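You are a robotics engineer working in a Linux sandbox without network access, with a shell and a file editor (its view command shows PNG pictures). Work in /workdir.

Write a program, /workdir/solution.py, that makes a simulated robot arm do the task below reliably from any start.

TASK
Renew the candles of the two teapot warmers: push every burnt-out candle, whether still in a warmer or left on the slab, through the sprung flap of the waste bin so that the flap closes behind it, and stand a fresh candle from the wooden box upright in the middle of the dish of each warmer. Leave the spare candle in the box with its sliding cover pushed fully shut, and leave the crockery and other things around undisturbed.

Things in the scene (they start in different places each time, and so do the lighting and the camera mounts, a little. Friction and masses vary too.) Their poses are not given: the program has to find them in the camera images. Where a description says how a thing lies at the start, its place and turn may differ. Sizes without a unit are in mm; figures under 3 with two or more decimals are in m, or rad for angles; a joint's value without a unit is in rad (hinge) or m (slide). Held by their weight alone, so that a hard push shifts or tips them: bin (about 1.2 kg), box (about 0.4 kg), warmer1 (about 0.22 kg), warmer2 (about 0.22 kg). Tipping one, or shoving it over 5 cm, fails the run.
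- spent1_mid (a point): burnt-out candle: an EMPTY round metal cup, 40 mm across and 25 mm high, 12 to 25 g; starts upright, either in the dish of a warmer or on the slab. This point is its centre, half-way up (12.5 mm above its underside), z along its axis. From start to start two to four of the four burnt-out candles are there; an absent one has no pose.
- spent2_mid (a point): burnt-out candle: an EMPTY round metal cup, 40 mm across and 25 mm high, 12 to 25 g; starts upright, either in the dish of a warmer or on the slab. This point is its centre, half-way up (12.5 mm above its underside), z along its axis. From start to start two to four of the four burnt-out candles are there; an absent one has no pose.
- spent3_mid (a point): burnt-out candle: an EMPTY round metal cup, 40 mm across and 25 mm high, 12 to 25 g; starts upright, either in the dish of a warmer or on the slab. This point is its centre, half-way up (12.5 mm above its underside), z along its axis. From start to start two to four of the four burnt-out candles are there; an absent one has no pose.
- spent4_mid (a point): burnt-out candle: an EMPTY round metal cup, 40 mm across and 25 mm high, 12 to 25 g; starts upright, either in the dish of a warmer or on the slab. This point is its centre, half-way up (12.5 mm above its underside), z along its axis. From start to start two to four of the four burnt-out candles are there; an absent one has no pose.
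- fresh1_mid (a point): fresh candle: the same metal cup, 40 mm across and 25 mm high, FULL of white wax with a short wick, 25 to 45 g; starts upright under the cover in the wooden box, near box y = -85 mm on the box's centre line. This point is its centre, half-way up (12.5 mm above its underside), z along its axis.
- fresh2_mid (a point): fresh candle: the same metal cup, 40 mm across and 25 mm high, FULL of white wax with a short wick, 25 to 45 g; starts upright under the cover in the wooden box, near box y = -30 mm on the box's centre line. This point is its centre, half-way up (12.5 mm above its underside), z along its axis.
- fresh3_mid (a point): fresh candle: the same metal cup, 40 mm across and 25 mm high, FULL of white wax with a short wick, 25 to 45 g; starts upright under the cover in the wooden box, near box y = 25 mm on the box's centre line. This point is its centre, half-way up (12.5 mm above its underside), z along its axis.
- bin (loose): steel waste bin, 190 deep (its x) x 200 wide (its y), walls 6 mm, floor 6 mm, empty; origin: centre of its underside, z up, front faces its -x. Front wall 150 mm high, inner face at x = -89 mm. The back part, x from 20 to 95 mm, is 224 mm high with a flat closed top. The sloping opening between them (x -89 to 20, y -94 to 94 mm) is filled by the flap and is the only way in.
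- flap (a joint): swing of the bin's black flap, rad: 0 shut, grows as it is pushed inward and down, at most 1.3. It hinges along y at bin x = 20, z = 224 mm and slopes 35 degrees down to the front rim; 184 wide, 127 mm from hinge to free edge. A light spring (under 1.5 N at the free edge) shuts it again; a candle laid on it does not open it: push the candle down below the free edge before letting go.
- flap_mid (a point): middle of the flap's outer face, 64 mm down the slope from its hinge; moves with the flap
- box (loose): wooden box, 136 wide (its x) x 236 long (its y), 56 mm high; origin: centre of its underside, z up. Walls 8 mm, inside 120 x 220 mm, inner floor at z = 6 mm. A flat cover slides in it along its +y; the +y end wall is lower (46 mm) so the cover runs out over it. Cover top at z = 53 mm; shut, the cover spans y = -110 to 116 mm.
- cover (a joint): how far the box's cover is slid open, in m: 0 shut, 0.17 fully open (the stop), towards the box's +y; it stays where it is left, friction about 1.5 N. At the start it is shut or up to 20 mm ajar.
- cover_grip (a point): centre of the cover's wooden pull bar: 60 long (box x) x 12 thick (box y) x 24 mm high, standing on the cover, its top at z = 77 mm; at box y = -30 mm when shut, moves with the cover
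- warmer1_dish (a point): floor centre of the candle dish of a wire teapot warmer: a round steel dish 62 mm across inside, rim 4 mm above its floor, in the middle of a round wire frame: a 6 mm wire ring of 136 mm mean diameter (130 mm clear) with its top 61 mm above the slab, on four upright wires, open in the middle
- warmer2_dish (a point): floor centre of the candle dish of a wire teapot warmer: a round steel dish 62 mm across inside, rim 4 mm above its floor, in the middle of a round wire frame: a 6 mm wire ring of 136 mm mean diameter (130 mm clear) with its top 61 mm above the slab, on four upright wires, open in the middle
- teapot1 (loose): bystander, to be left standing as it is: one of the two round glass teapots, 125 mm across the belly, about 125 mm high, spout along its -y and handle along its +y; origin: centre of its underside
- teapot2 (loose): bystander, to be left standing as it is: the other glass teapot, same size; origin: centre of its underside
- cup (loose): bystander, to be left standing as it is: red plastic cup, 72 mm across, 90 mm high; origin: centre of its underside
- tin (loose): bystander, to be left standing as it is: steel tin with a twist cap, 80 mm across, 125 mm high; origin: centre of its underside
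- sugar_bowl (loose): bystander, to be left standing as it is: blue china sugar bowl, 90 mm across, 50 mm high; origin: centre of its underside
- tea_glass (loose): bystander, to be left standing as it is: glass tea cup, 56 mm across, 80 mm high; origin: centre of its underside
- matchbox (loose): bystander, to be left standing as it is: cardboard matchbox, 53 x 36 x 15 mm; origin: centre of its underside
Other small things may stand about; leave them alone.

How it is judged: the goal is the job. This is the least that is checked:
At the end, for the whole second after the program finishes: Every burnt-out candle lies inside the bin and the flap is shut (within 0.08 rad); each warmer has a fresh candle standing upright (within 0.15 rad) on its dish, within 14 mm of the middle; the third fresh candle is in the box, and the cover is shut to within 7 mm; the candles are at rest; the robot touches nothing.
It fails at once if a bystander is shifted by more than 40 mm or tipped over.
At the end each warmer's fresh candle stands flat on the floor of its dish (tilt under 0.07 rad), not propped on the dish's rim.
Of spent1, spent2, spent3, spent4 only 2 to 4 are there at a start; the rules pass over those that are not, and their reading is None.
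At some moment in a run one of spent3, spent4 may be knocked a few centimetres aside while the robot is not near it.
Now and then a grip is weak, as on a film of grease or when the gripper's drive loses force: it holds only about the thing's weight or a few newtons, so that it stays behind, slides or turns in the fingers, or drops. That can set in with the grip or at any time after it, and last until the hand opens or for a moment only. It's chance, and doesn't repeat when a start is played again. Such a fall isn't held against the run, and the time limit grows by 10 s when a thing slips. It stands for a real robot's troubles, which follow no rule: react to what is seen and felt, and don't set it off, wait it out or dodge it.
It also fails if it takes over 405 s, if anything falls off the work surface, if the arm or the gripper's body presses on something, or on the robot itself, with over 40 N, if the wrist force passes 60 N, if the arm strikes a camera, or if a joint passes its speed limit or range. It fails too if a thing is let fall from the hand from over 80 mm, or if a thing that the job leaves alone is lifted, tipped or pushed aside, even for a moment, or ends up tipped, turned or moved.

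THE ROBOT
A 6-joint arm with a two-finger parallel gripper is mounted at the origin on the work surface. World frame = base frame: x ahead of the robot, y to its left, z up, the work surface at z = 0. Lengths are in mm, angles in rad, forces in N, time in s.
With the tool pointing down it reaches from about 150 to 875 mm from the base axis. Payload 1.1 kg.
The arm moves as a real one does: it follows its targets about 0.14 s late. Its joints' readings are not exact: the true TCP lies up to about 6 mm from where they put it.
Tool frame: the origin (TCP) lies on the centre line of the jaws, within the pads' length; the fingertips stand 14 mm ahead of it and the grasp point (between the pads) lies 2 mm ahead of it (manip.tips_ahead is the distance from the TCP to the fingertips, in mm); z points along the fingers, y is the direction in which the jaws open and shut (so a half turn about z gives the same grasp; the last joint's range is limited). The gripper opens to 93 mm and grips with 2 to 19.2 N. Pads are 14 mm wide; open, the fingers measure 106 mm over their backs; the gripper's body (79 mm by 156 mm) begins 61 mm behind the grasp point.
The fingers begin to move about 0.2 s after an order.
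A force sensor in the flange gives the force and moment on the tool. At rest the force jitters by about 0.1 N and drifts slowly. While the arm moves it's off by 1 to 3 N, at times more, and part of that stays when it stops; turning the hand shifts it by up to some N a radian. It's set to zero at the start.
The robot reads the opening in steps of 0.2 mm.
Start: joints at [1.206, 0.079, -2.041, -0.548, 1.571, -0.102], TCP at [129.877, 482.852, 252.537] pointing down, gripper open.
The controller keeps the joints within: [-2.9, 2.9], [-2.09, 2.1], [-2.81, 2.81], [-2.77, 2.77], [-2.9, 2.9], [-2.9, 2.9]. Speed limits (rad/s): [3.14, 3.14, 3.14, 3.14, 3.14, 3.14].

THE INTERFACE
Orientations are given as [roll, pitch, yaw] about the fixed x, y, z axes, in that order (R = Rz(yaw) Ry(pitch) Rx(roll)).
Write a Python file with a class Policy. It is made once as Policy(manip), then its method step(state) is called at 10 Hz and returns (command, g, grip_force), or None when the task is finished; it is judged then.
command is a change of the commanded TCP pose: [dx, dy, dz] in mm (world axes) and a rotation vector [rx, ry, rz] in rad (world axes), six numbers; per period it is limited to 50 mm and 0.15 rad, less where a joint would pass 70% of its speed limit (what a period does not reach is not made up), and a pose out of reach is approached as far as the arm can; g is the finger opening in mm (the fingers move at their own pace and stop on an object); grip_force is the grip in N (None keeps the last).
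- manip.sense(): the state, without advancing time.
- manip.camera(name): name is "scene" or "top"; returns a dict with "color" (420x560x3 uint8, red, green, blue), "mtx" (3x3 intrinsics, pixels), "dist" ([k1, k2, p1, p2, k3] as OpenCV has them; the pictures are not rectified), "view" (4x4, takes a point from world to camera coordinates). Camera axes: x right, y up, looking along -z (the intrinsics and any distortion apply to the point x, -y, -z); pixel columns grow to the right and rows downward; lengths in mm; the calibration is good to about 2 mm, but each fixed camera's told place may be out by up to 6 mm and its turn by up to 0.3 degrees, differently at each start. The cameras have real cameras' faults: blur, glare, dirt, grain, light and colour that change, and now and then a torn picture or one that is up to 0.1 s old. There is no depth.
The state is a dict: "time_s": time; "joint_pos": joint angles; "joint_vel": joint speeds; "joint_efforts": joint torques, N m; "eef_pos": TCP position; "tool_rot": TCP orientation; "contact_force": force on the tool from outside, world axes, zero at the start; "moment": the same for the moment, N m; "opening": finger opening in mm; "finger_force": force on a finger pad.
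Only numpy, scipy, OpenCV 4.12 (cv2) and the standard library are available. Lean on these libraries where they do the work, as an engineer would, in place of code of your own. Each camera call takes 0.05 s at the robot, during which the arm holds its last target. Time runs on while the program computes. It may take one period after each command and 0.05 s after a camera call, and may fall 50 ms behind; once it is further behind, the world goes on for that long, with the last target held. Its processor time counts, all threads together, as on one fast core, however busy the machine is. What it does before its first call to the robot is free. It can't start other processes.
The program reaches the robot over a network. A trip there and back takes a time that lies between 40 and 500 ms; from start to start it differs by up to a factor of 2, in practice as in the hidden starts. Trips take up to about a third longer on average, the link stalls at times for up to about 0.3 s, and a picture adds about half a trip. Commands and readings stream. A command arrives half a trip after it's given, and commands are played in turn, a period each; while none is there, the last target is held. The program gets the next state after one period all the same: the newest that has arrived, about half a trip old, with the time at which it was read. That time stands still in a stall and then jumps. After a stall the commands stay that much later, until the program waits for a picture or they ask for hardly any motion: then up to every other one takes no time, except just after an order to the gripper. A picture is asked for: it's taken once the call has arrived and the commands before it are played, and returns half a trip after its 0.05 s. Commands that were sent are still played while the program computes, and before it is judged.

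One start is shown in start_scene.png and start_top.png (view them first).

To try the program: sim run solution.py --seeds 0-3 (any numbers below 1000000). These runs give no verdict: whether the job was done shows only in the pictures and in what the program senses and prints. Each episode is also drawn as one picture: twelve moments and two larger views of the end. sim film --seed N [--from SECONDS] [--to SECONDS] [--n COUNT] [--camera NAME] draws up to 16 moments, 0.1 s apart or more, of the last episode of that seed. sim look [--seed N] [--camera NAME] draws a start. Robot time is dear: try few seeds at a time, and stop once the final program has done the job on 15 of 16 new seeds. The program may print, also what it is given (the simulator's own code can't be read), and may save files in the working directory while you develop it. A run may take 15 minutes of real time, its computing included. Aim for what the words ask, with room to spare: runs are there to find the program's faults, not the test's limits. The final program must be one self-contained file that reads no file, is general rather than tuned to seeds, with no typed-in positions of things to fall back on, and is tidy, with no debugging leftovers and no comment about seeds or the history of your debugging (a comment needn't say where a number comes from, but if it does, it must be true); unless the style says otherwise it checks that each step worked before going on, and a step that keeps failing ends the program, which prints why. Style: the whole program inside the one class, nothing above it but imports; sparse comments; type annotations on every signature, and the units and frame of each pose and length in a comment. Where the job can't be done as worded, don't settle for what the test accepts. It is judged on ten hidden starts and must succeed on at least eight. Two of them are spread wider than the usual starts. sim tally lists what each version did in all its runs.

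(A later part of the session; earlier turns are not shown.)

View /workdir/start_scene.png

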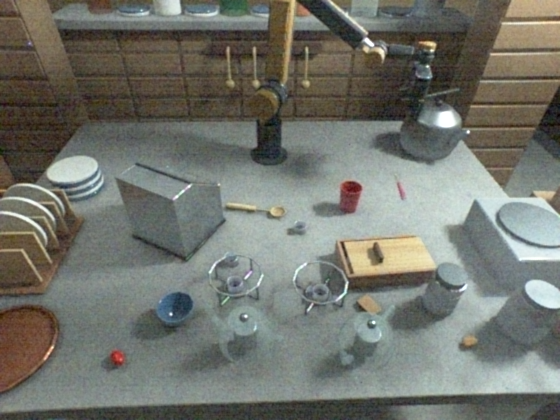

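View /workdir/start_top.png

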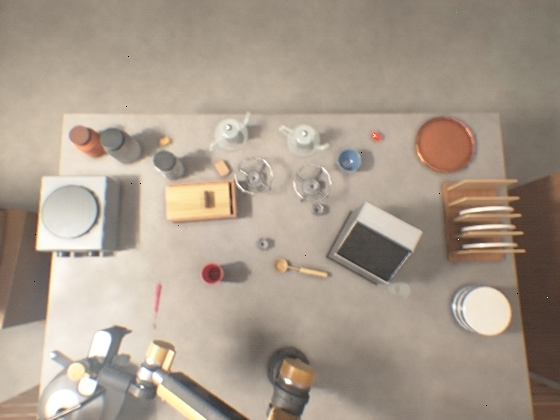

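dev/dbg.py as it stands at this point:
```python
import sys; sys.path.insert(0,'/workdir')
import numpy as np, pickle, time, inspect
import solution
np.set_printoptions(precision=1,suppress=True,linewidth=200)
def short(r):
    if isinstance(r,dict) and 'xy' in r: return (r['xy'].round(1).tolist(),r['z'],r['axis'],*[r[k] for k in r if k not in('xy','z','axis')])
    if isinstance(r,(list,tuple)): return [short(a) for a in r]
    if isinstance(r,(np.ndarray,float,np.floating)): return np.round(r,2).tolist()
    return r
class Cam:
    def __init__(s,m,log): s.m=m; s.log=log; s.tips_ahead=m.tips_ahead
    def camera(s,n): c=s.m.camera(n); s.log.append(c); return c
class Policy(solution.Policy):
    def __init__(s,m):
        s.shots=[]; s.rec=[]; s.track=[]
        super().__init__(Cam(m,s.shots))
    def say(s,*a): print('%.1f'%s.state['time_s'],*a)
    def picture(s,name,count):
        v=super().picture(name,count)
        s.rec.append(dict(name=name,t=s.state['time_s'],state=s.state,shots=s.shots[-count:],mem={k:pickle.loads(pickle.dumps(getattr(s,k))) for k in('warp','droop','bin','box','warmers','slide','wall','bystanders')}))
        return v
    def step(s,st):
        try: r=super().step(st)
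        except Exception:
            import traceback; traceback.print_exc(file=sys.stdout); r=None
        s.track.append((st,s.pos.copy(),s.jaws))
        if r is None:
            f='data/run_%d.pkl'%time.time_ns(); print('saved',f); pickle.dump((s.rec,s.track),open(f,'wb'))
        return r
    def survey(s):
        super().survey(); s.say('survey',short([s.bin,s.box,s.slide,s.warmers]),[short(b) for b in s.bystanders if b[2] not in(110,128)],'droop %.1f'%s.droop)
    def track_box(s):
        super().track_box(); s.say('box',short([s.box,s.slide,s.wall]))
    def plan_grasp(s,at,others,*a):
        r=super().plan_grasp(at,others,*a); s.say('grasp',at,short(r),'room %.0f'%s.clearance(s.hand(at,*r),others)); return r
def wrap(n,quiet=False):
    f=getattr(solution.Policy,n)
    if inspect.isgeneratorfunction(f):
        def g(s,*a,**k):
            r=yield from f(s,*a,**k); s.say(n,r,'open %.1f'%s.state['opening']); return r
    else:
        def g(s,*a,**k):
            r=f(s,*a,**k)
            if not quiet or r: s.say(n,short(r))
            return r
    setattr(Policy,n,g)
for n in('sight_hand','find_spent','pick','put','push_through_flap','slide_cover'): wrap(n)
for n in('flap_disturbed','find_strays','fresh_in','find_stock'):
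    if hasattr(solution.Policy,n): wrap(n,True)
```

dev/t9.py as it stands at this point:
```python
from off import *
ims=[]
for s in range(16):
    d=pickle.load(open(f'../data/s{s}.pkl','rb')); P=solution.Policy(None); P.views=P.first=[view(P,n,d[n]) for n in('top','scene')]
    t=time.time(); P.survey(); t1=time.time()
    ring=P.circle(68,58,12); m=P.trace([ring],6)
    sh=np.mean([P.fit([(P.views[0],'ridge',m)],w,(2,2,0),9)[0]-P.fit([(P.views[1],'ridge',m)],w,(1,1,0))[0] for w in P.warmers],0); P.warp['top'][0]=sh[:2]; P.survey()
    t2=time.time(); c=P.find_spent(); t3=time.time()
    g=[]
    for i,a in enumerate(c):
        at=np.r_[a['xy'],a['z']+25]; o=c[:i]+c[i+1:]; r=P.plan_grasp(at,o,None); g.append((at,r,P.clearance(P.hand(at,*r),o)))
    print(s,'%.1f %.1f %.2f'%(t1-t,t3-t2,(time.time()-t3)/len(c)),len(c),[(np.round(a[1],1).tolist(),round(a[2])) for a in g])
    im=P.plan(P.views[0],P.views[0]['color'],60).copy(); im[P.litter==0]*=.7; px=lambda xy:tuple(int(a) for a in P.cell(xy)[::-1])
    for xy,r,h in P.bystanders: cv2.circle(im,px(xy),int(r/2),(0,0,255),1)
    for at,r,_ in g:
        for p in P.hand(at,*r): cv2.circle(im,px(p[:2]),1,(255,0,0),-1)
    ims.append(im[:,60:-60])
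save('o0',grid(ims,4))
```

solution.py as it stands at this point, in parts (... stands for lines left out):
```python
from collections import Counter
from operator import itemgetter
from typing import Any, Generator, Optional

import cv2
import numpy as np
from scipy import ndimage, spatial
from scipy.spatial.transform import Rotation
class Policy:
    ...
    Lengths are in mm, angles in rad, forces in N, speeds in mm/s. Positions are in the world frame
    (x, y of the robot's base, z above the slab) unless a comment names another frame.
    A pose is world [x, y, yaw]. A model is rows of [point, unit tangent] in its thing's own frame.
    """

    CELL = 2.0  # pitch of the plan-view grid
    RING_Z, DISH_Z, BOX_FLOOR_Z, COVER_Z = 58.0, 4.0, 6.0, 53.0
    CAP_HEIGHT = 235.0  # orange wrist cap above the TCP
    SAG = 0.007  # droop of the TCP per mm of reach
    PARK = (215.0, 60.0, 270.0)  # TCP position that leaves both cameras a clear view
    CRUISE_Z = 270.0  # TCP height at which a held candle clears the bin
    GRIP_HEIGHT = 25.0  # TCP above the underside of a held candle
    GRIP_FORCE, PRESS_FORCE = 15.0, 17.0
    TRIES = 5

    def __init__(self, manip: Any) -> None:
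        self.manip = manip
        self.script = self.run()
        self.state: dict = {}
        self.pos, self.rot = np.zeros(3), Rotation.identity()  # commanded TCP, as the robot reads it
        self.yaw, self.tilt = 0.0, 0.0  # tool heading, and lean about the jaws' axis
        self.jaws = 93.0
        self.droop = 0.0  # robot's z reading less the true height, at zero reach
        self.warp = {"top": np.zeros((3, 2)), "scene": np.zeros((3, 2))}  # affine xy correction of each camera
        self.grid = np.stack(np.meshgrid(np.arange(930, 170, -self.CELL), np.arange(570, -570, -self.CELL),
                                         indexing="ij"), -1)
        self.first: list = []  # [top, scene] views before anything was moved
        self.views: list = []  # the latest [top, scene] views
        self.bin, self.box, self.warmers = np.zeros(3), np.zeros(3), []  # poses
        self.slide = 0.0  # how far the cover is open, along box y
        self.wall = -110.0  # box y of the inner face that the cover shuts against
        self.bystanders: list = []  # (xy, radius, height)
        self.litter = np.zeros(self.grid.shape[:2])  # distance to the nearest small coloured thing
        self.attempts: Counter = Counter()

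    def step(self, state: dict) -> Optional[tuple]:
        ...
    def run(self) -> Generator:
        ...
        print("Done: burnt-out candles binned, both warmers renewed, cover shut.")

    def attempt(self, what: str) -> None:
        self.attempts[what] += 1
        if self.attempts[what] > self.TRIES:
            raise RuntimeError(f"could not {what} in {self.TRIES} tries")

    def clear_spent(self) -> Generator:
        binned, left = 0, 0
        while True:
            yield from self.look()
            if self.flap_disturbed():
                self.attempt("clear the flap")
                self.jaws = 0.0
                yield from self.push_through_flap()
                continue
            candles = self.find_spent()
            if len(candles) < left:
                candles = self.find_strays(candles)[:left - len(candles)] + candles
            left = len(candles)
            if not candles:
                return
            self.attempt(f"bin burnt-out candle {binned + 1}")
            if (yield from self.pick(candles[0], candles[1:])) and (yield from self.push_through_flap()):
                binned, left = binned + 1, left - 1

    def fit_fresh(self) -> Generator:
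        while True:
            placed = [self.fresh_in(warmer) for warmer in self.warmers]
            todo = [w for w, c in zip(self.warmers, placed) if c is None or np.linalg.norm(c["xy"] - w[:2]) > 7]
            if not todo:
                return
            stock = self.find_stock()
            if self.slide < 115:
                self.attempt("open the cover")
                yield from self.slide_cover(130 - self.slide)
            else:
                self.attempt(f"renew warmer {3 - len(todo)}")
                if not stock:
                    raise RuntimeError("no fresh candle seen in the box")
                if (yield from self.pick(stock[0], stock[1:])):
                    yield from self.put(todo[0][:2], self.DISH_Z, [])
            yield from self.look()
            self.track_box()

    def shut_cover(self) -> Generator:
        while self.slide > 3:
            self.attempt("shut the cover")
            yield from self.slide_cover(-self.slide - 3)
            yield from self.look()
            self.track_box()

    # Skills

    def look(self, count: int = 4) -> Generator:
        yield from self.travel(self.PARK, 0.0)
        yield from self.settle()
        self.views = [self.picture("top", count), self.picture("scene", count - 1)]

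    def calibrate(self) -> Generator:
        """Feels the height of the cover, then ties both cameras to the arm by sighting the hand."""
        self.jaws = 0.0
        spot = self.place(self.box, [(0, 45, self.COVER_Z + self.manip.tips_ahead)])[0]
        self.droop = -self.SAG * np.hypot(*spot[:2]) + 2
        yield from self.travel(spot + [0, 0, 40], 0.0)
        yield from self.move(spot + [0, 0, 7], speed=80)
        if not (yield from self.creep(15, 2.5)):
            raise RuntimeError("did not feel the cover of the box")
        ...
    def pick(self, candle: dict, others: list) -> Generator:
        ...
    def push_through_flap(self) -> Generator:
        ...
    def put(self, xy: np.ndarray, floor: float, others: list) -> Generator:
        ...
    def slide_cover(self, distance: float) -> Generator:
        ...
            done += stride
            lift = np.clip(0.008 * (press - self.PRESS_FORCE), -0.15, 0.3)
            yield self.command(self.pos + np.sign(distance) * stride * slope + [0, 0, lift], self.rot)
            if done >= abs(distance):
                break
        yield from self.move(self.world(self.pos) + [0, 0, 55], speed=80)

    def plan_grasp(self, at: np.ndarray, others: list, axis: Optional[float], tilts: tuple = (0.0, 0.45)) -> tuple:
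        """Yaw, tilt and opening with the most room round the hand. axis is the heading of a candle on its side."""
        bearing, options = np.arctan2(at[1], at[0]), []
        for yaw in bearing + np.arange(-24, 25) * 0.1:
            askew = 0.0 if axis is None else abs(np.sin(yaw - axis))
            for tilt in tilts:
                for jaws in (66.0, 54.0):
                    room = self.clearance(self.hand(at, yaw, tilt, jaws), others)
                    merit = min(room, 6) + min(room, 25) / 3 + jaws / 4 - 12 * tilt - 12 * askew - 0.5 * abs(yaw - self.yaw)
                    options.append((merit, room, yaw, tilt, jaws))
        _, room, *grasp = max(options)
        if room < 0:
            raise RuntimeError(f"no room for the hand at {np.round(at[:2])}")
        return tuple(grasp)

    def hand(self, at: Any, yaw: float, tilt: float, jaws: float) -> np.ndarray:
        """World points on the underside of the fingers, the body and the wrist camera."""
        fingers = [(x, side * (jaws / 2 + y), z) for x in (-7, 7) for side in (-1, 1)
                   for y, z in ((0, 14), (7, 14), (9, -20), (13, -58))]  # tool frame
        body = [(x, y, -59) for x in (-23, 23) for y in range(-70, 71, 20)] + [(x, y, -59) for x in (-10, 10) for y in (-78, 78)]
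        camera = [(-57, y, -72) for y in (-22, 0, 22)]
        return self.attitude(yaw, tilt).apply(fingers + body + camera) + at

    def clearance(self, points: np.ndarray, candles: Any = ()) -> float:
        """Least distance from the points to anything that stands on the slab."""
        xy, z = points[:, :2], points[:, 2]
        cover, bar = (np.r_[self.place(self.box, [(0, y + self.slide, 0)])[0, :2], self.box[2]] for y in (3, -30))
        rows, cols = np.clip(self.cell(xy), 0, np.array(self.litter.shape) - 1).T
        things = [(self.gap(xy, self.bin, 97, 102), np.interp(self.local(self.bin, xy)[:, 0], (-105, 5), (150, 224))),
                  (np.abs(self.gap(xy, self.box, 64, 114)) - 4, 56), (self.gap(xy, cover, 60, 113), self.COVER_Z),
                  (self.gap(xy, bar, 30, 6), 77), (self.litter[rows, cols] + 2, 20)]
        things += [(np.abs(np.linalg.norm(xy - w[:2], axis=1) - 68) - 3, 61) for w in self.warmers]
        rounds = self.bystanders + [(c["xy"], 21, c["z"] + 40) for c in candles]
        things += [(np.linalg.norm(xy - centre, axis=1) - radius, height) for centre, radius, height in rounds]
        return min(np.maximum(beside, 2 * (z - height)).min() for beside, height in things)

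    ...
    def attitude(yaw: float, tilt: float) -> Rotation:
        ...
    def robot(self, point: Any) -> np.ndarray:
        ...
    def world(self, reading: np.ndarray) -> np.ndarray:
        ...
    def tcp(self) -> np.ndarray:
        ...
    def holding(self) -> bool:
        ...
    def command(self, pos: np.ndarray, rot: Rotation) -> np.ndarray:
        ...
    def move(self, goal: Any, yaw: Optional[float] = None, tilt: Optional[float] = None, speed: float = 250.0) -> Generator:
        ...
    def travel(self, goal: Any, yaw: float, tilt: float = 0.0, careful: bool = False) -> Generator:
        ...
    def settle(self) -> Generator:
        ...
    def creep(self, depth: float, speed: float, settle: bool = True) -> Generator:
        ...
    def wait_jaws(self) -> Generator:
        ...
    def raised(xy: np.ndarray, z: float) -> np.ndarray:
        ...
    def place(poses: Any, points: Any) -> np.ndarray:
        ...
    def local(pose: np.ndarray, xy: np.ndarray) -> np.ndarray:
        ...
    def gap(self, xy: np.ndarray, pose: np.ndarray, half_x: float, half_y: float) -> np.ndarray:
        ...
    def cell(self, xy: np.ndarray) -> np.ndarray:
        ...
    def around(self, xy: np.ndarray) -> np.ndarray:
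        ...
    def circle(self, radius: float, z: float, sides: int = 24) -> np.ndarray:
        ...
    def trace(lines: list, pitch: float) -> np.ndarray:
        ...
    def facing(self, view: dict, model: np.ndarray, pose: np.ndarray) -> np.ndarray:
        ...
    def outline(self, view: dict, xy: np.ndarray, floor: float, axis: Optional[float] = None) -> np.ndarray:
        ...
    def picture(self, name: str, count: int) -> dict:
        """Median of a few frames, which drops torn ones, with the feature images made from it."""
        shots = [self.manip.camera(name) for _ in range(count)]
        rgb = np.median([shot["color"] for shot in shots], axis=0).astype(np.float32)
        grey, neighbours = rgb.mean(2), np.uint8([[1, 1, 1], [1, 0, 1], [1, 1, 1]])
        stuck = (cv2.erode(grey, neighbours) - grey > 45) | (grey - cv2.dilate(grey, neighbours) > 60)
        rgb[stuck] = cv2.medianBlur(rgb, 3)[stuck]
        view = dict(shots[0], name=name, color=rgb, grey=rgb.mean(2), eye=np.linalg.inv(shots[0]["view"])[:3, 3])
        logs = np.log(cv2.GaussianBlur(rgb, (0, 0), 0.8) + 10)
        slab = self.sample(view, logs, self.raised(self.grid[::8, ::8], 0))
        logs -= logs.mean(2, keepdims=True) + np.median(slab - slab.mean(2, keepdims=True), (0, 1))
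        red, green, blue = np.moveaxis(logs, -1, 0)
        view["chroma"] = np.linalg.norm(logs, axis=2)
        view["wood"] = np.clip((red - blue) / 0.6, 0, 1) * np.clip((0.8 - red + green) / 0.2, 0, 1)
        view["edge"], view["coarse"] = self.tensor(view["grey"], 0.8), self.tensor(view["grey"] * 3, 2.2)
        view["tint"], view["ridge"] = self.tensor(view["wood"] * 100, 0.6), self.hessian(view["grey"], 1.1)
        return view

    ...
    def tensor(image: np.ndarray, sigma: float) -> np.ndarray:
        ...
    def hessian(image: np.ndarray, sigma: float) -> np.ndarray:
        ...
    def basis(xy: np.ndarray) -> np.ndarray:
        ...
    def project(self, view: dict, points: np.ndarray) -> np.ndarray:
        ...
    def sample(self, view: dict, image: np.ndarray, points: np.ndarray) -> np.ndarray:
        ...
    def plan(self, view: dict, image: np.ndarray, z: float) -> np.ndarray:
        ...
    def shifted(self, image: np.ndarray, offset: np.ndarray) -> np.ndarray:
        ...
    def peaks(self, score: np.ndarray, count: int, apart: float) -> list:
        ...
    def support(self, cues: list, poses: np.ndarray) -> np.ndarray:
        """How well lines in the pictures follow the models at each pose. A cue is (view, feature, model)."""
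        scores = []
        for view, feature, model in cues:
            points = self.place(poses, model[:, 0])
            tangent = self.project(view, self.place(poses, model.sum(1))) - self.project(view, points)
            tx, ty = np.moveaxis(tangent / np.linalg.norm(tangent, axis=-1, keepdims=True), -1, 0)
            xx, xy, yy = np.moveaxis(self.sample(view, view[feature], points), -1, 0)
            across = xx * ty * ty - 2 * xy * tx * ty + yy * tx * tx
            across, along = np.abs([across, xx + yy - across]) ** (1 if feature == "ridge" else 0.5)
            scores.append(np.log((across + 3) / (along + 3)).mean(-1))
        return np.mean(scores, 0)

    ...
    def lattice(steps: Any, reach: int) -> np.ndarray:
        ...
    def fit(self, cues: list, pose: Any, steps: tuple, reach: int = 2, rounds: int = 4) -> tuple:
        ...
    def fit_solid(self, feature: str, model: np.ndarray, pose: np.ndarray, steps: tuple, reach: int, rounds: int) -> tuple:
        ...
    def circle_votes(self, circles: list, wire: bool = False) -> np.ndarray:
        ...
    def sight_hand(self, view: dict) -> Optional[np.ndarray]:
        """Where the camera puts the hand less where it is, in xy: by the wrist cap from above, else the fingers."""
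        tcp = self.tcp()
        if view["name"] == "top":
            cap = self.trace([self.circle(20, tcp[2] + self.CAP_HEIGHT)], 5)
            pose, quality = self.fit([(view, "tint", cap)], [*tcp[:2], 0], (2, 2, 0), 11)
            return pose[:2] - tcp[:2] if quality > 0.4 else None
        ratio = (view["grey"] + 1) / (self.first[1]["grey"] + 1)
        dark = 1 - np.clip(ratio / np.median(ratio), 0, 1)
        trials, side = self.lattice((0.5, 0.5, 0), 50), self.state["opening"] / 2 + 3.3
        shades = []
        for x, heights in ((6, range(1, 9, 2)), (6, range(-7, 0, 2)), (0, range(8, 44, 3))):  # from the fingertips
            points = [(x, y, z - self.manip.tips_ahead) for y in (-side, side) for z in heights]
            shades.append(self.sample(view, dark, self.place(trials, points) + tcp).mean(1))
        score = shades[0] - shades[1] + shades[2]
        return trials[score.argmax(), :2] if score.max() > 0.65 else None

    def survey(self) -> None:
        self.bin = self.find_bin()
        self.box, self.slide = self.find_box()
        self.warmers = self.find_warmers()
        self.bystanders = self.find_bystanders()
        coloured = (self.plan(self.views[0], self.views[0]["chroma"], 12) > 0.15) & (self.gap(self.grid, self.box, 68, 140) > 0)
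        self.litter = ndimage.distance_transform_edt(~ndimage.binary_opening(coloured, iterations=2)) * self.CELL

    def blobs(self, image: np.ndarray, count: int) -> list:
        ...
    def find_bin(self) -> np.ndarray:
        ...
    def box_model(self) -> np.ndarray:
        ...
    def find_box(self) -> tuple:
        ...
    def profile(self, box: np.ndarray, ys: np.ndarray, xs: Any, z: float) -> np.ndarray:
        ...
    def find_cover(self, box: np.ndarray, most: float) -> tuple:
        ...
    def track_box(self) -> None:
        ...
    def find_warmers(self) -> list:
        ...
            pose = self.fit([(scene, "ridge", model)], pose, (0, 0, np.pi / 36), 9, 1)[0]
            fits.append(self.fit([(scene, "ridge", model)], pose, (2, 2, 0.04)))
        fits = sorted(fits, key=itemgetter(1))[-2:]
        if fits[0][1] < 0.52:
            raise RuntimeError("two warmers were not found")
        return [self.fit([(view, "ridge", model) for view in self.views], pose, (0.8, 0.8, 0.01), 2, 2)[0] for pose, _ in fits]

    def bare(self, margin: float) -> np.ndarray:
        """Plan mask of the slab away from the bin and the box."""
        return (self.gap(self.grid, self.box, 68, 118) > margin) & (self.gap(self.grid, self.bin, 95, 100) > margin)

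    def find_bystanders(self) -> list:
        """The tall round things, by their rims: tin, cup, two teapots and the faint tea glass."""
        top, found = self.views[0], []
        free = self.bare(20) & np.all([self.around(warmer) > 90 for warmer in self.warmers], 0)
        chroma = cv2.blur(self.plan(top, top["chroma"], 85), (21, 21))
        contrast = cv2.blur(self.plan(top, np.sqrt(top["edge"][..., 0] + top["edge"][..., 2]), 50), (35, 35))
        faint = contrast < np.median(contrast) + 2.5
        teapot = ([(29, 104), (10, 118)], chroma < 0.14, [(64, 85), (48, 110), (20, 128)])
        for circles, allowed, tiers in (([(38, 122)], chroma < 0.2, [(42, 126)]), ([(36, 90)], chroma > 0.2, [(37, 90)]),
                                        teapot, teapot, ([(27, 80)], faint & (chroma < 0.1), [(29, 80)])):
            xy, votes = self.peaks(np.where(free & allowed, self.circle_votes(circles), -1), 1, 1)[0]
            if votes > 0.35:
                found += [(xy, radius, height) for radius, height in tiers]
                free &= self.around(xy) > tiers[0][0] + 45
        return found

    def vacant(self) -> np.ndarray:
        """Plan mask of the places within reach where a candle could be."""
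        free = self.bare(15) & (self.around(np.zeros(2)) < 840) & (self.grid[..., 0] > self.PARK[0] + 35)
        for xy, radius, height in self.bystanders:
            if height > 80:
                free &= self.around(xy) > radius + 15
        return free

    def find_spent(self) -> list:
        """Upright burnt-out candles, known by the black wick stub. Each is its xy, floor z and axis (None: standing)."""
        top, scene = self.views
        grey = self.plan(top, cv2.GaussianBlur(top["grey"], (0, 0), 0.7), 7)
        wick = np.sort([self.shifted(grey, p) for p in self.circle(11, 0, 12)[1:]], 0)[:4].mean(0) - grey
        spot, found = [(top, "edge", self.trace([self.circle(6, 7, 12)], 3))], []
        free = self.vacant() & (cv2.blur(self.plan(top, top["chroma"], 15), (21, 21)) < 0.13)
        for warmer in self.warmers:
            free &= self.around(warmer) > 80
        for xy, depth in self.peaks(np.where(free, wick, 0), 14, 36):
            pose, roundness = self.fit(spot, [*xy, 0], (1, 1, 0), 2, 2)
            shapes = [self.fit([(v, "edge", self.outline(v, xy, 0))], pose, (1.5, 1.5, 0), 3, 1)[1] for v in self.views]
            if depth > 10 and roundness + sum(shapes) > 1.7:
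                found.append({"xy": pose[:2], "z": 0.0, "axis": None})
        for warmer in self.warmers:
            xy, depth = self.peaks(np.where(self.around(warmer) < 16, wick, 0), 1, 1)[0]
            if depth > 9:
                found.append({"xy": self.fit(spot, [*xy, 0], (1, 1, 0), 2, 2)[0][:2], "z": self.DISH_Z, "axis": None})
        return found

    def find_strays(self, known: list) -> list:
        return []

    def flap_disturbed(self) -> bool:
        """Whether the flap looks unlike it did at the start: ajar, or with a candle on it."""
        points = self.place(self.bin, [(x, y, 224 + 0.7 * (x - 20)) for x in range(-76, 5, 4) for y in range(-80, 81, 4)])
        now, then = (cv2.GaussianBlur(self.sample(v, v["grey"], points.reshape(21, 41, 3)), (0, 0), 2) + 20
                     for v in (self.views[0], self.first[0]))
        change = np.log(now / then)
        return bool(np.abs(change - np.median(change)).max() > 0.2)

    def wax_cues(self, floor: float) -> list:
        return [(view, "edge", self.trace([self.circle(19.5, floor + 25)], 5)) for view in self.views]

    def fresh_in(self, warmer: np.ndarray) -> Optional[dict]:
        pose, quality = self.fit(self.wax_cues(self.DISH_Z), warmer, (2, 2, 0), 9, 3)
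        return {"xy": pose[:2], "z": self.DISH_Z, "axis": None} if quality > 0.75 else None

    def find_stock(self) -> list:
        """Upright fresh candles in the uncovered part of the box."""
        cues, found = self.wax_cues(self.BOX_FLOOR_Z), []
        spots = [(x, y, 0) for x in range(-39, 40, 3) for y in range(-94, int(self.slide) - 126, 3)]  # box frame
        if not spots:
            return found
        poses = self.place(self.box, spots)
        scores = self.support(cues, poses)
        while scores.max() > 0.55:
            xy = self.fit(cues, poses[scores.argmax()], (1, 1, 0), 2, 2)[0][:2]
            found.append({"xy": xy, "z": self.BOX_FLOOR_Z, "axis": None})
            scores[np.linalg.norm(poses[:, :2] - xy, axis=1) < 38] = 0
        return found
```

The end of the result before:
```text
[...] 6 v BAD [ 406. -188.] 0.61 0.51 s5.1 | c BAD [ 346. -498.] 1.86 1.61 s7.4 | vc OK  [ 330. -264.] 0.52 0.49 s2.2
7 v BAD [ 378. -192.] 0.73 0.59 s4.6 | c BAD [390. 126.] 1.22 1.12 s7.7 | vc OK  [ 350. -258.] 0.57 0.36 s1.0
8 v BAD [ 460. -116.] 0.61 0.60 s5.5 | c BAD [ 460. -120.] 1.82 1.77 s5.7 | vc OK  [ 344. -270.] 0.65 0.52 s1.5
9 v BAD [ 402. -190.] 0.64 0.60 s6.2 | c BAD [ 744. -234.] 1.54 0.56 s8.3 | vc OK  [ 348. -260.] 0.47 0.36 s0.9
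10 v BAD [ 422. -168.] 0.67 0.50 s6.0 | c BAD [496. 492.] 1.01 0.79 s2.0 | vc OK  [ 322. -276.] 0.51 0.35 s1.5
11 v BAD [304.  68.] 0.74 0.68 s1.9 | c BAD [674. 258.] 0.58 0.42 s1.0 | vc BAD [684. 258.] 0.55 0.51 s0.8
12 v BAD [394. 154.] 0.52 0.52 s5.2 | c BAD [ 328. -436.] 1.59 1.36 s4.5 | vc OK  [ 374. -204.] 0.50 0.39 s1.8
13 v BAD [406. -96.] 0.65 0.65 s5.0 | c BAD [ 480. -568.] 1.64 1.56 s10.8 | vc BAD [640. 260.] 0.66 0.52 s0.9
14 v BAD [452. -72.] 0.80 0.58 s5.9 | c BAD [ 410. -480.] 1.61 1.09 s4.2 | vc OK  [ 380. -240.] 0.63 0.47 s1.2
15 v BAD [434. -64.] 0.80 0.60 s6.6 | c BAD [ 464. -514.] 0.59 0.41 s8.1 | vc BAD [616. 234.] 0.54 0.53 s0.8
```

```bash
cd /workdir; python3 - <<'E'
s=open('solution.py').read()
def rep(a,b,c=1):
    global s
    assert s.count(a)>=1,a
    s=s.replace(a,b)
def between(a,b,new):
    global s
    i=s.index(a); j=s.index(b,i) if b else len(s); s=s[:i]+new+s[j:]
rep('''    CAP_HEIGHT = 235.0  # orange wrist cap above the TCP
''','''    BODY_TOP = 142.0  # top of the gripper's body above the TCP
''')
rep('''        self.bystanders: list = []  # (xy, radius, height)
''','''        self.bystanders: list = []  # (xy, radius, height)
        self.suspects: list = []  # the same, for where glass may be
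''')
between("    def clear_spent","    def shut_cover",'''    def clear_spent(self) -> Generator:
        binned, before, left = 0, self.views, []
        while True:
            yield from self.look()
            if self.flap_disturbed():
                self.attempt("clear the flap")
                self.jaws = 0.0
                yield from self.push_through_flap()
                continue
            candles = self.find_spent(left)
            if len(candles) < len(left):
                candles = self.find_stray(before, candles) + candles
            else:
                before = self.views
            if not candles:
                return
            self.attempt(f"bin burnt-out candle {binned + 1}")
            left = candles
            if (yield from self.pick(candles[0], candles[1:])) and (yield from self.push_through_flap()):
                binned, left = binned + 1, candles[1:]

    def fit_fresh(self) -> Generator:
        before, expected, toppled = self.views, 0, []
        while True:
            seats = [self.fresh_in(warmer) for warmer in self.warmers]
            todo = [(w, c) for w, c in zip(self.warmers, seats) if c is None or np.linalg.norm(c["xy"] - w[:2]) > 7]
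            if not todo:
                return
            (warmer, misplaced), stock = todo[0], self.find_stock(toppled)
            seen = stock + [c for c in seats if c]
            strays = self.find_stray(before, seen + toppled) if len(seen) < expected else []
            if not strays:
                before, expected = self.views, len(seen)
            if strays and not self.shows_wax(strays[0]):
                # It cannot be stood up again, so it goes back in the box as the spare.
                self.attempt("return a toppled candle to the box")
                candle = strays[0]
                if candle["z"] == self.BOX_FLOOR_Z:
                    toppled, expected = toppled + [candle], expected - 1
                    continue
                if (yield from self.pick(candle, seen)):
                    yield from self.put(self.free_slot(stock), self.BOX_FLOOR_Z, stock)
            elif strays or misplaced or stock:
                self.attempt(f"renew warmer {3 - len(todo)}")
                candle = strays[0] if strays else misplaced or stock[0]
                if (yield from self.pick(candle, [c for c in seen + toppled if c is not candle])):
                    yield from self.put(warmer[:2], self.DISH_Z, [])
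            elif self.slide < 160:
                self.attempt("open the cover")
                yield from self.slide_cover((132 if self.slide < 115 else 167) - self.slide)
            else:
                raise RuntimeError("no upright fresh candle is left")
            yield from self.look()
            self.track_box()

''')
between("    def plan_grasp","    def hand",'''    def plan_grasp(self, at: np.ndarray, others: list, axis: Optional[float], tilts: tuple = (0.0, 0.45)) -> tuple:
        """Yaw, tilt and opening with the most room round the hand. axis is the heading of a candle on its side."""
        bearing, options = np.arctan2(at[1], at[0]), []
        for yaw, tilt, jaws in product(bearing + np.arange(-24, 25) * 0.1, tilts, (66.0, 54.0)):
            points = self.hand(at, yaw, tilt, jaws)
            room, doubt = self.clearance(points, others), self.distance(points, self.suspects)
            askew = 0.0 if axis is None else abs(np.sin(yaw - axis))
            merit = 2 * min(room, 6) + min(room, 18) / 2 + np.clip(doubt, -15, 20) / 4 + jaws / 4
            options.append((merit - 15 * tilt - 12 * askew - 0.4 * abs(yaw - self.yaw), room, yaw, tilt, jaws))
        _, room, *grasp = max(options)
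        if room < 0:
            raise RuntimeError(f"no room for the hand at {np.round(at[:2])}")
        return tuple(grasp)

    def free_slot(self, stock: list) -> np.ndarray:
        """World xy of the roomiest place on the uncovered centre line of the box."""
        spots = self.place(self.box, [(0, y, 0) for y in range(-80, int(self.slide) - 140, 5)])[:, :2]
        room = np.min([np.linalg.norm(spots - c["xy"], axis=1) for c in stock] + [np.full(len(spots), 60)], 0)
        return spots[room.argmax()]

''')
rep("from operator import","from itertools import product\nfrom operator import")
between("        rounds = self.bystanders +","    # Motion",'''        rounds = self.distance(points, self.bystanders + [(c["xy"], 21, c["z"] + 40) for c in candles])
        return min(rounds, *(np.maximum(beside, 2 * (z - height)).min() for beside, height in things))

    @staticmethod
    def distance(points: np.ndarray, cylinders: list) -> float:
        """Least distance to upright (xy, radius, height) cylinders. Height is known better, so it counts double."""
        return min((np.maximum(np.linalg.norm(points[:, :2] - xy, axis=1) - radius, 2 * (points[:, 2] - height)).min()
                    for xy, radius, height in cylinders), default=np.inf)

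''')
rep('''            across, along = np.abs([across, xx + yy - across]) ** (1 if feature == "ridge" else 0.5)
''','''            across, along = np.maximum(across, 0) if feature == "groove" else np.abs(across), np.abs(xx + yy - across)
            if feature not in ("ridge", "groove"):
                across, along = np.sqrt(across), np.sqrt(along)
''')
rep('''        view["tint"], view["ridge"] = self.tensor(view["wood"] * 100, 0.6), self.hessian(view["grey"], 1.1)
''','''        view["tint"] = self.tensor(view["wood"] * 100, 0.6)
        view["ridge"] = view["groove"] = self.hessian(view["grey"], 1.1)
''')
rep("by the wrist cap from above, else the fingers","by its body from above, else by its fingers")
between('            cap = self.trace','        ratio = (view','''            z = tcp[2] + self.BODY_TOP
            end = np.r_[[[22, 30, z]], self.circle(22, z, 16)[:9] + [0, 56, 0], [[-22, 30, z]]]  # world axes, from the TCP
            pose, quality = self.fit([(view, "groove", self.trace([end, end * [1, -1, 1]], 5))], [*tcp[:2], 0], (2, 2, 0), 11)
            return pose[:2] - tcp[:2] if quality > 0.6 else None
''')
between("        self.bystanders = self.find_bystanders()","    def blobs",'''        top, scene = self.views
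        chroma, wood = self.plan(top, top["chroma"], 12), self.plan(scene, scene["wood"], 12)
        coloured = ((chroma > 0.15) | (chroma > 0.06) & (wood > 0.3)) & (self.gap(self.grid, self.box, 84, 145) > 0)
        self.litter = ndimage.distance_transform_edt(~ndimage.binary_opening(coloured, iterations=2)) * self.CELL
        self.bystanders = self.find_bystanders()
        spouts = [(xy, 110, 105) for xy, radius, _ in self.bystanders if radius > 60]
        self.suspects = spouts + self.find_glass()

''')
between("    def find_bystanders","    def flap_disturbed",'''    def find_bystanders(self) -> list:
        """The tall round things, by their rims: the tin, the cup and the two teapots."""
        found, free = [], self.bare(20, 90)
        chroma = cv2.blur(self.plan(self.views[0], self.views[0]["chroma"], 85), (21, 21))
        teapot = ([(29, 104), (10, 118)], self.litter > 25, [(64, 85), (48, 110), (20, 128)])
        kinds = (([(38, 122)], chroma < 0.2, [(42, 126)]), ([(36, 90)], chroma > 0.2, [(37, 90)]), teapot, teapot)
        for rims, allowed, tiers in kinds:  # rims and tiers are (radius, height)
            xy, votes = self.peaks(np.where(free & allowed, self.circle_votes(rims), -1), 1, 1)[0]
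            if votes > 0.35:
                found += [(xy, radius, height) for radius, height in tiers]
                free &= self.around(xy) > tiers[0][0] + 45
        return found

    def find_glass(self) -> list:
        """The likeliest places of the tea glass, which shows only as a faint, slightly cyan disc."""
        flat = self.plan(self.views[0], self.views[0]["color"], 70)
        xx, xy, yy = np.moveaxis(cv2.GaussianBlur(sum(self.tensor(flat[..., i], 1.8) for i in range(3)) / 3, (0, 0), 1.5), -1, 0)
        energy, votes = xx + yy, 0
        for c, s, _ in self.circle(1, 0)[:12].tolist():
            line = (2 * (xx * s * s + 2 * xy * c * s + yy * c * c) - energy) / (energy + np.median(energy) + 1e-3)
            votes += sum(self.shifted(line, side * np.array([c, s])) for side in (-28, 28)) / 24
        cyan = cv2.GaussianBlur(np.log(np.maximum(flat, 0) + 10) @ np.float32([-1, 0.5, 0.5]), (0, 0), 4)
        tint = np.sort([cyan - self.shifted(cyan, p) for p in self.circle(42, 0, 12)[1:]], 0)[3]
        score = votes + 15 * np.clip(tint, -0.01, 0.012) - 0.2 * np.maximum(cv2.blur(np.sqrt(energy), (19, 19)) - 1.5, 0)
        free = self.vacant() & self.bare(28, 95) & (self.litter > 25)
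        return [(xy, 31, 80) for xy, value in self.peaks(np.where(free, score, -1), 4, 60) if value > 0.35]

    def vacant(self) -> np.ndarray:
        """Plan mask of the places within reach where a candle could be."""
        free = (self.around(np.zeros(2)) < 840) & (self.grid[..., 0] > self.PARK[0] + 35)
        return free & np.all([self.around(xy) > radius + 15 for xy, radius, _ in self.bystanders], 0)

    def find_spent(self, expected: list) -> list:
        """Upright burnt-out candles, known by the black wick stub.

        A candle is its xy, the z it rests on, and the heading of its axis if it lies on its side.
        """
        top = self.views[0]
        grey = self.plan(top, cv2.GaussianBlur(top["grey"], (0, 0), 0.7), 7)
        wick = np.sort([self.shifted(grey, p) for p in self.circle(11, 0, 12)[1:]], 0)[:4].mean(0) - grey
        spot, found = [(top, "edge", self.trace([self.circle(6, 7, 12)], 3))], []
        free = self.vacant() & self.bare(15, 80) & (self.litter > 14)
        for xy, depth in self.peaks(np.where(free, wick, 0), 14, 36):
            pose, roundness = self.fit(spot, [*xy, 0], (1, 1, 0), 2, 2)
            shapes = [self.fit([(v, "edge", self.outline(v, xy, 0))], pose, (1.5, 1.5, 0), 3, 1)[1] for v in self.views]
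            known = any(np.linalg.norm(c["xy"] - xy) < 6 for c in expected)
            if depth > 9 and max(shapes) > 0.4 and roundness + sum(shapes) > (1.3 if known else 1.65):
                found.append({"xy": pose[:2], "z": 0.0, "axis": None})
        for warmer in self.warmers:
            xy, depth = self.peaks(np.where(self.around(warmer) < 18, wick, 0), 1, 1)[0]
            if depth > 9:
                found.append({"xy": self.fit(spot, [*xy, 0], (1, 1, 0), 2, 2)[0][:2], "z": self.DISH_Z, "axis": None})
        return found

    def find_stray(self, before: list, known: list) -> list:
        """The candle, in any attitude, that best explains a change since the earlier views, if there is one."""
        in_box, in_bin = self.local(self.box, self.grid), self.local(self.bin, self.grid)
        cover = (np.abs(in_box[..., 0]) < 68) & (np.abs(in_box[..., 1] - self.slide - 3) < 113)
        surfaces = ((0.0, self.bare(12, 0) & ~cover), (self.COVER_Z, cover),
                    (self.BOX_FLOOR_Z, (self.gap(self.grid, self.box, 48, 98) < 0) & ~cover),
                    (224.0, (self.gap(self.grid, self.bin, 95, 100) < 0) & (in_bin[..., 0] > 20)))
        free = self.vacant() & np.all([self.around(c["xy"]) > 30 for c in known], 0)
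        changes = []
        for now, then in zip(self.views, before):
            ratio = np.log(cv2.GaussianBlur(now["grey"] + 20, (0, 0), 1) / cv2.GaussianBlur(then["grey"] + 20, (0, 0), 1))
            changes.append(np.minimum(np.abs(ratio - cv2.blur(ratio, (51, 51))), 0.25))
        options = [(0.0, None)]
        for floor, mask in surfaces:
            top, scene = (cv2.GaussianBlur(self.plan(v, c, floor + 15), (0, 0), 6) for v, c in zip(self.views, changes))
            change = np.where(free & mask, np.sqrt(np.maximum(top * (scene + 0.02), 0)), 0)
            for xy, amount in self.peaks(change, 4, 30):
                if amount > 0.035:
                    z = self.DISH_Z if any(np.linalg.norm(w[:2] - xy) < 50 for w in self.warmers) else floor
                    quality, candle = self.fit_candle(xy, z)
                    row, col = np.clip(self.cell(candle["xy"]), 0, np.array(change.shape) - 1)
                    if quality > 0.4 and change[row, col] > 0.03:
                        options.append((quality + 2 * change[row, col], candle))
        return [candle for _, candle in sorted(options, key=itemgetter(0))[-1:] if candle]

    def fit_candle(self, xy: np.ndarray, floor: float) -> tuple:
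        """Support and description of the standing or lying candle that fits best near xy."""
        fits = []
        for axis in [None, *np.arange(12) * np.pi / 12]:
            cues = [(view, "edge", self.outline(view, xy, floor, axis)) for view in self.views]
            pose, quality = self.fit(cues, [*xy, 0], (3, 3, 0), 7, 3)
            fits.append((quality, {"xy": pose[:2], "z": floor, "axis": axis}))
        return max(fits, key=itemgetter(0))

''')
rep('''    def bare(self, margin: float) -> np.ndarray:
        """Plan mask of the slab away from the bin and the box."""
        return (self.gap(self.grid, self.box, 68, 118) > margin) & (self.gap(self.grid, self.bin, 95, 100) > margin)
''','''    def bare(self, margin: float, radius: float) -> np.ndarray:
        """Plan mask of the slab beyond a margin round the bin and the box, and a radius round the warmers."""
        masks = [self.gap(self.grid, self.box, 68, 118) > margin, self.gap(self.grid, self.bin, 95, 100) > margin]
        return np.all(masks + [self.around(warmer) >= radius for warmer in self.warmers], 0)
''')
between("    def fresh_in",None,'''    def whiteness(self, candle: dict) -> float:
        """Log of how much brighter a standing candle's top is than its surroundings, in the camera that shows it best."""
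        face, around = (np.vstack([self.circle(r, candle["z"] + 25) for r in radii]) + [*candle["xy"], 0]
                        for radii in ((6, 10, 14), (27, 32, 37)))
        ratios = []
        for view in self.views:
            inner, outer = (self.sample(view, view["color"][..., 2].copy(), p[None]) for p in (face, around))
            ratios.append(np.log((np.percentile(inner, 35) + 10) / (np.median(outer) + 10)))
        return ratios

    def shows_wax(self, candle: dict) -> bool:
        return candle["axis"] is None and self.whiteness(candle)[1] > 0.2

    def fresh_in(self, warmer: np.ndarray) -> Optional[dict]:
        pose, quality = self.fit(self.wax_cues(self.DISH_Z), warmer, (2, 2, 0), 9, 3)
        candle = {"xy": pose[:2], "z": self.DISH_Z, "axis": None}
        return candle if quality > 0.6 and self.shows_wax(candle) else None

    def find_stock(self, toppled: list) -> list:
        """Upright fresh candles in the uncovered part of the box."""
        spots = [(x, y, 0) for x in range(-39, 40, 3) for y in range(-94, int(self.slide + self.wall) - 22, 3)]  # box frame
        if not spots:
            return []
        cues, poses, found = self.wax_cues(self.BOX_FLOOR_Z), self.place(self.box, spots), []
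        scores = self.support(cues, poses)
        while scores.max() > 0.55:
            best = poses[scores.argmax()]
            candle = {"xy": self.fit(cues, best, (1, 1, 0), 2, 2)[0][:2], "z": self.BOX_FLOOR_Z, "axis": None}
            if self.shows_wax(candle) and all(np.linalg.norm(c["xy"] - candle["xy"]) > 25 for c in toppled):
                found.append(candle)
            scores[np.linalg.norm(poses - best, axis=1) < 38] = 0
        return found
''')
open('solution.py','w').write(s)
E
sed -i "s/'find_strays'/'find_stray'/; s/'slide','wall','bystanders'/'slide','wall','bystanders','suspects'/" dev/dbg.py; sed -i 's/c=P.find_spent()/c=P.find_spent([])/; s/for xy,r,h in P.bystanders:/for xy,r,h in P.bystanders+P.suspects:/' dev/t9.py; cd dev; OMP_NUM_THREADS=1 python3 t9.py
```

View /workdir/pics/o0.png

```text
0 2.3 0.2 0.07 2 [([-0.0, 0.0, 66.0], 40), ([-0.0, 0.0, 66.0], 19)]
1 2.6 0.2 0.06 3 [([0.0, 0.0, 66.0], 56), ([-0.0, 0.0, 66.0], 19), ([-0.0, 0.0, 66.0], 20)]
2 2.3 0.2 0.06 3 [([0.4, 0.0, 66.0], 25), ([-1.3, 0.0, 66.0], 29), ([0.0, 0.0, 66.0], 19)]
3 2.2 0.2 0.06 2 [([-0.0, 0.0, 66.0], 40), ([0.0, 0.0, 66.0], 19)]
4 2.4 0.2 0.07 2 [([-0.0, 0.0, 66.0], 40), ([0.5, 0.0, 66.0], 19)]
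5 2.8 0.2 0.06 3 [([0.0, 0.0, 66.0], 35), ([0.9, 0.0, 66.0], 18), ([0.0, 0.0, 66.0], 19)]
6 2.4 0.2 0.07 4 [([-0.6, 0.0, 66.0], 18), ([-0.0, 0.0, 66.0], 34), ([0.8, 0.0, 66.0], 18), ([-0.5, 0.0, 66.0], 20)]
7 2.5 0.2 0.07 4 [([0.9, 0.0, 66.0], 45), ([-0.9, 0.0, 66.0], 19), ([0.0, 0.0, 66.0], 19), ([-0.0, 0.0, 66.0], 18)]
8 2.4 0.2 0.06 3 [([-0.5, 0.0, 66.0], 22), ([0.0, 0.0, 66.0], 30), ([-0.9, 0.0, 66.0], 18)]
9 2.3 0.2 0.07 4 [([-0.0, 0.0, 66.0], 50), ([0.2, 0.0, 66.0], 27), ([-0.0, 0.0, 66.0], 19), ([-0.1, 0.0, 66.0], 18)]
10 2.3 0.2 0.06 3 [([0.0, 0.0, 66.0], 26), ([0.0, 0.0, 66.0], 19), ([-0.0, 0.0, 66.0], 18)]
11 2.3 0.2 0.06 3 [([0.0, 0.0, 66.0], 21), ([0.0, 0.0, 66.0], 19), ([0.0, 0.0, 66.0], 21)]
12 2.5 0.2 0.07 4 [([-0.0, 0.0, 66.0], 56), ([-0.3, 0.0, 66.0], 48), ([0.7, 0.0, 66.0], 18), ([-0.1, 0.0, 66.0], 16)]
13 2.2 0.2 0.07 4 [([0.4, 0.0, 66.0], 21), ([0.4, 0.0, 66.0], 19), ([0.4, 0.0, 66.0], 18), ([0.0, 0.0, 66.0], 19)]
14 2.4 0.2 0.06 2 [([-0.0, 0.0, 66.0], 35), ([0.7, 0.0, 66.0], 18)]
15 2.4 0.2 0.06 3 [([0.8, 0.0, 66.0], 19), ([-0.0, 0.0, 66.0], 59), ([-0.1, 0.0, 66.0], 18)]
```

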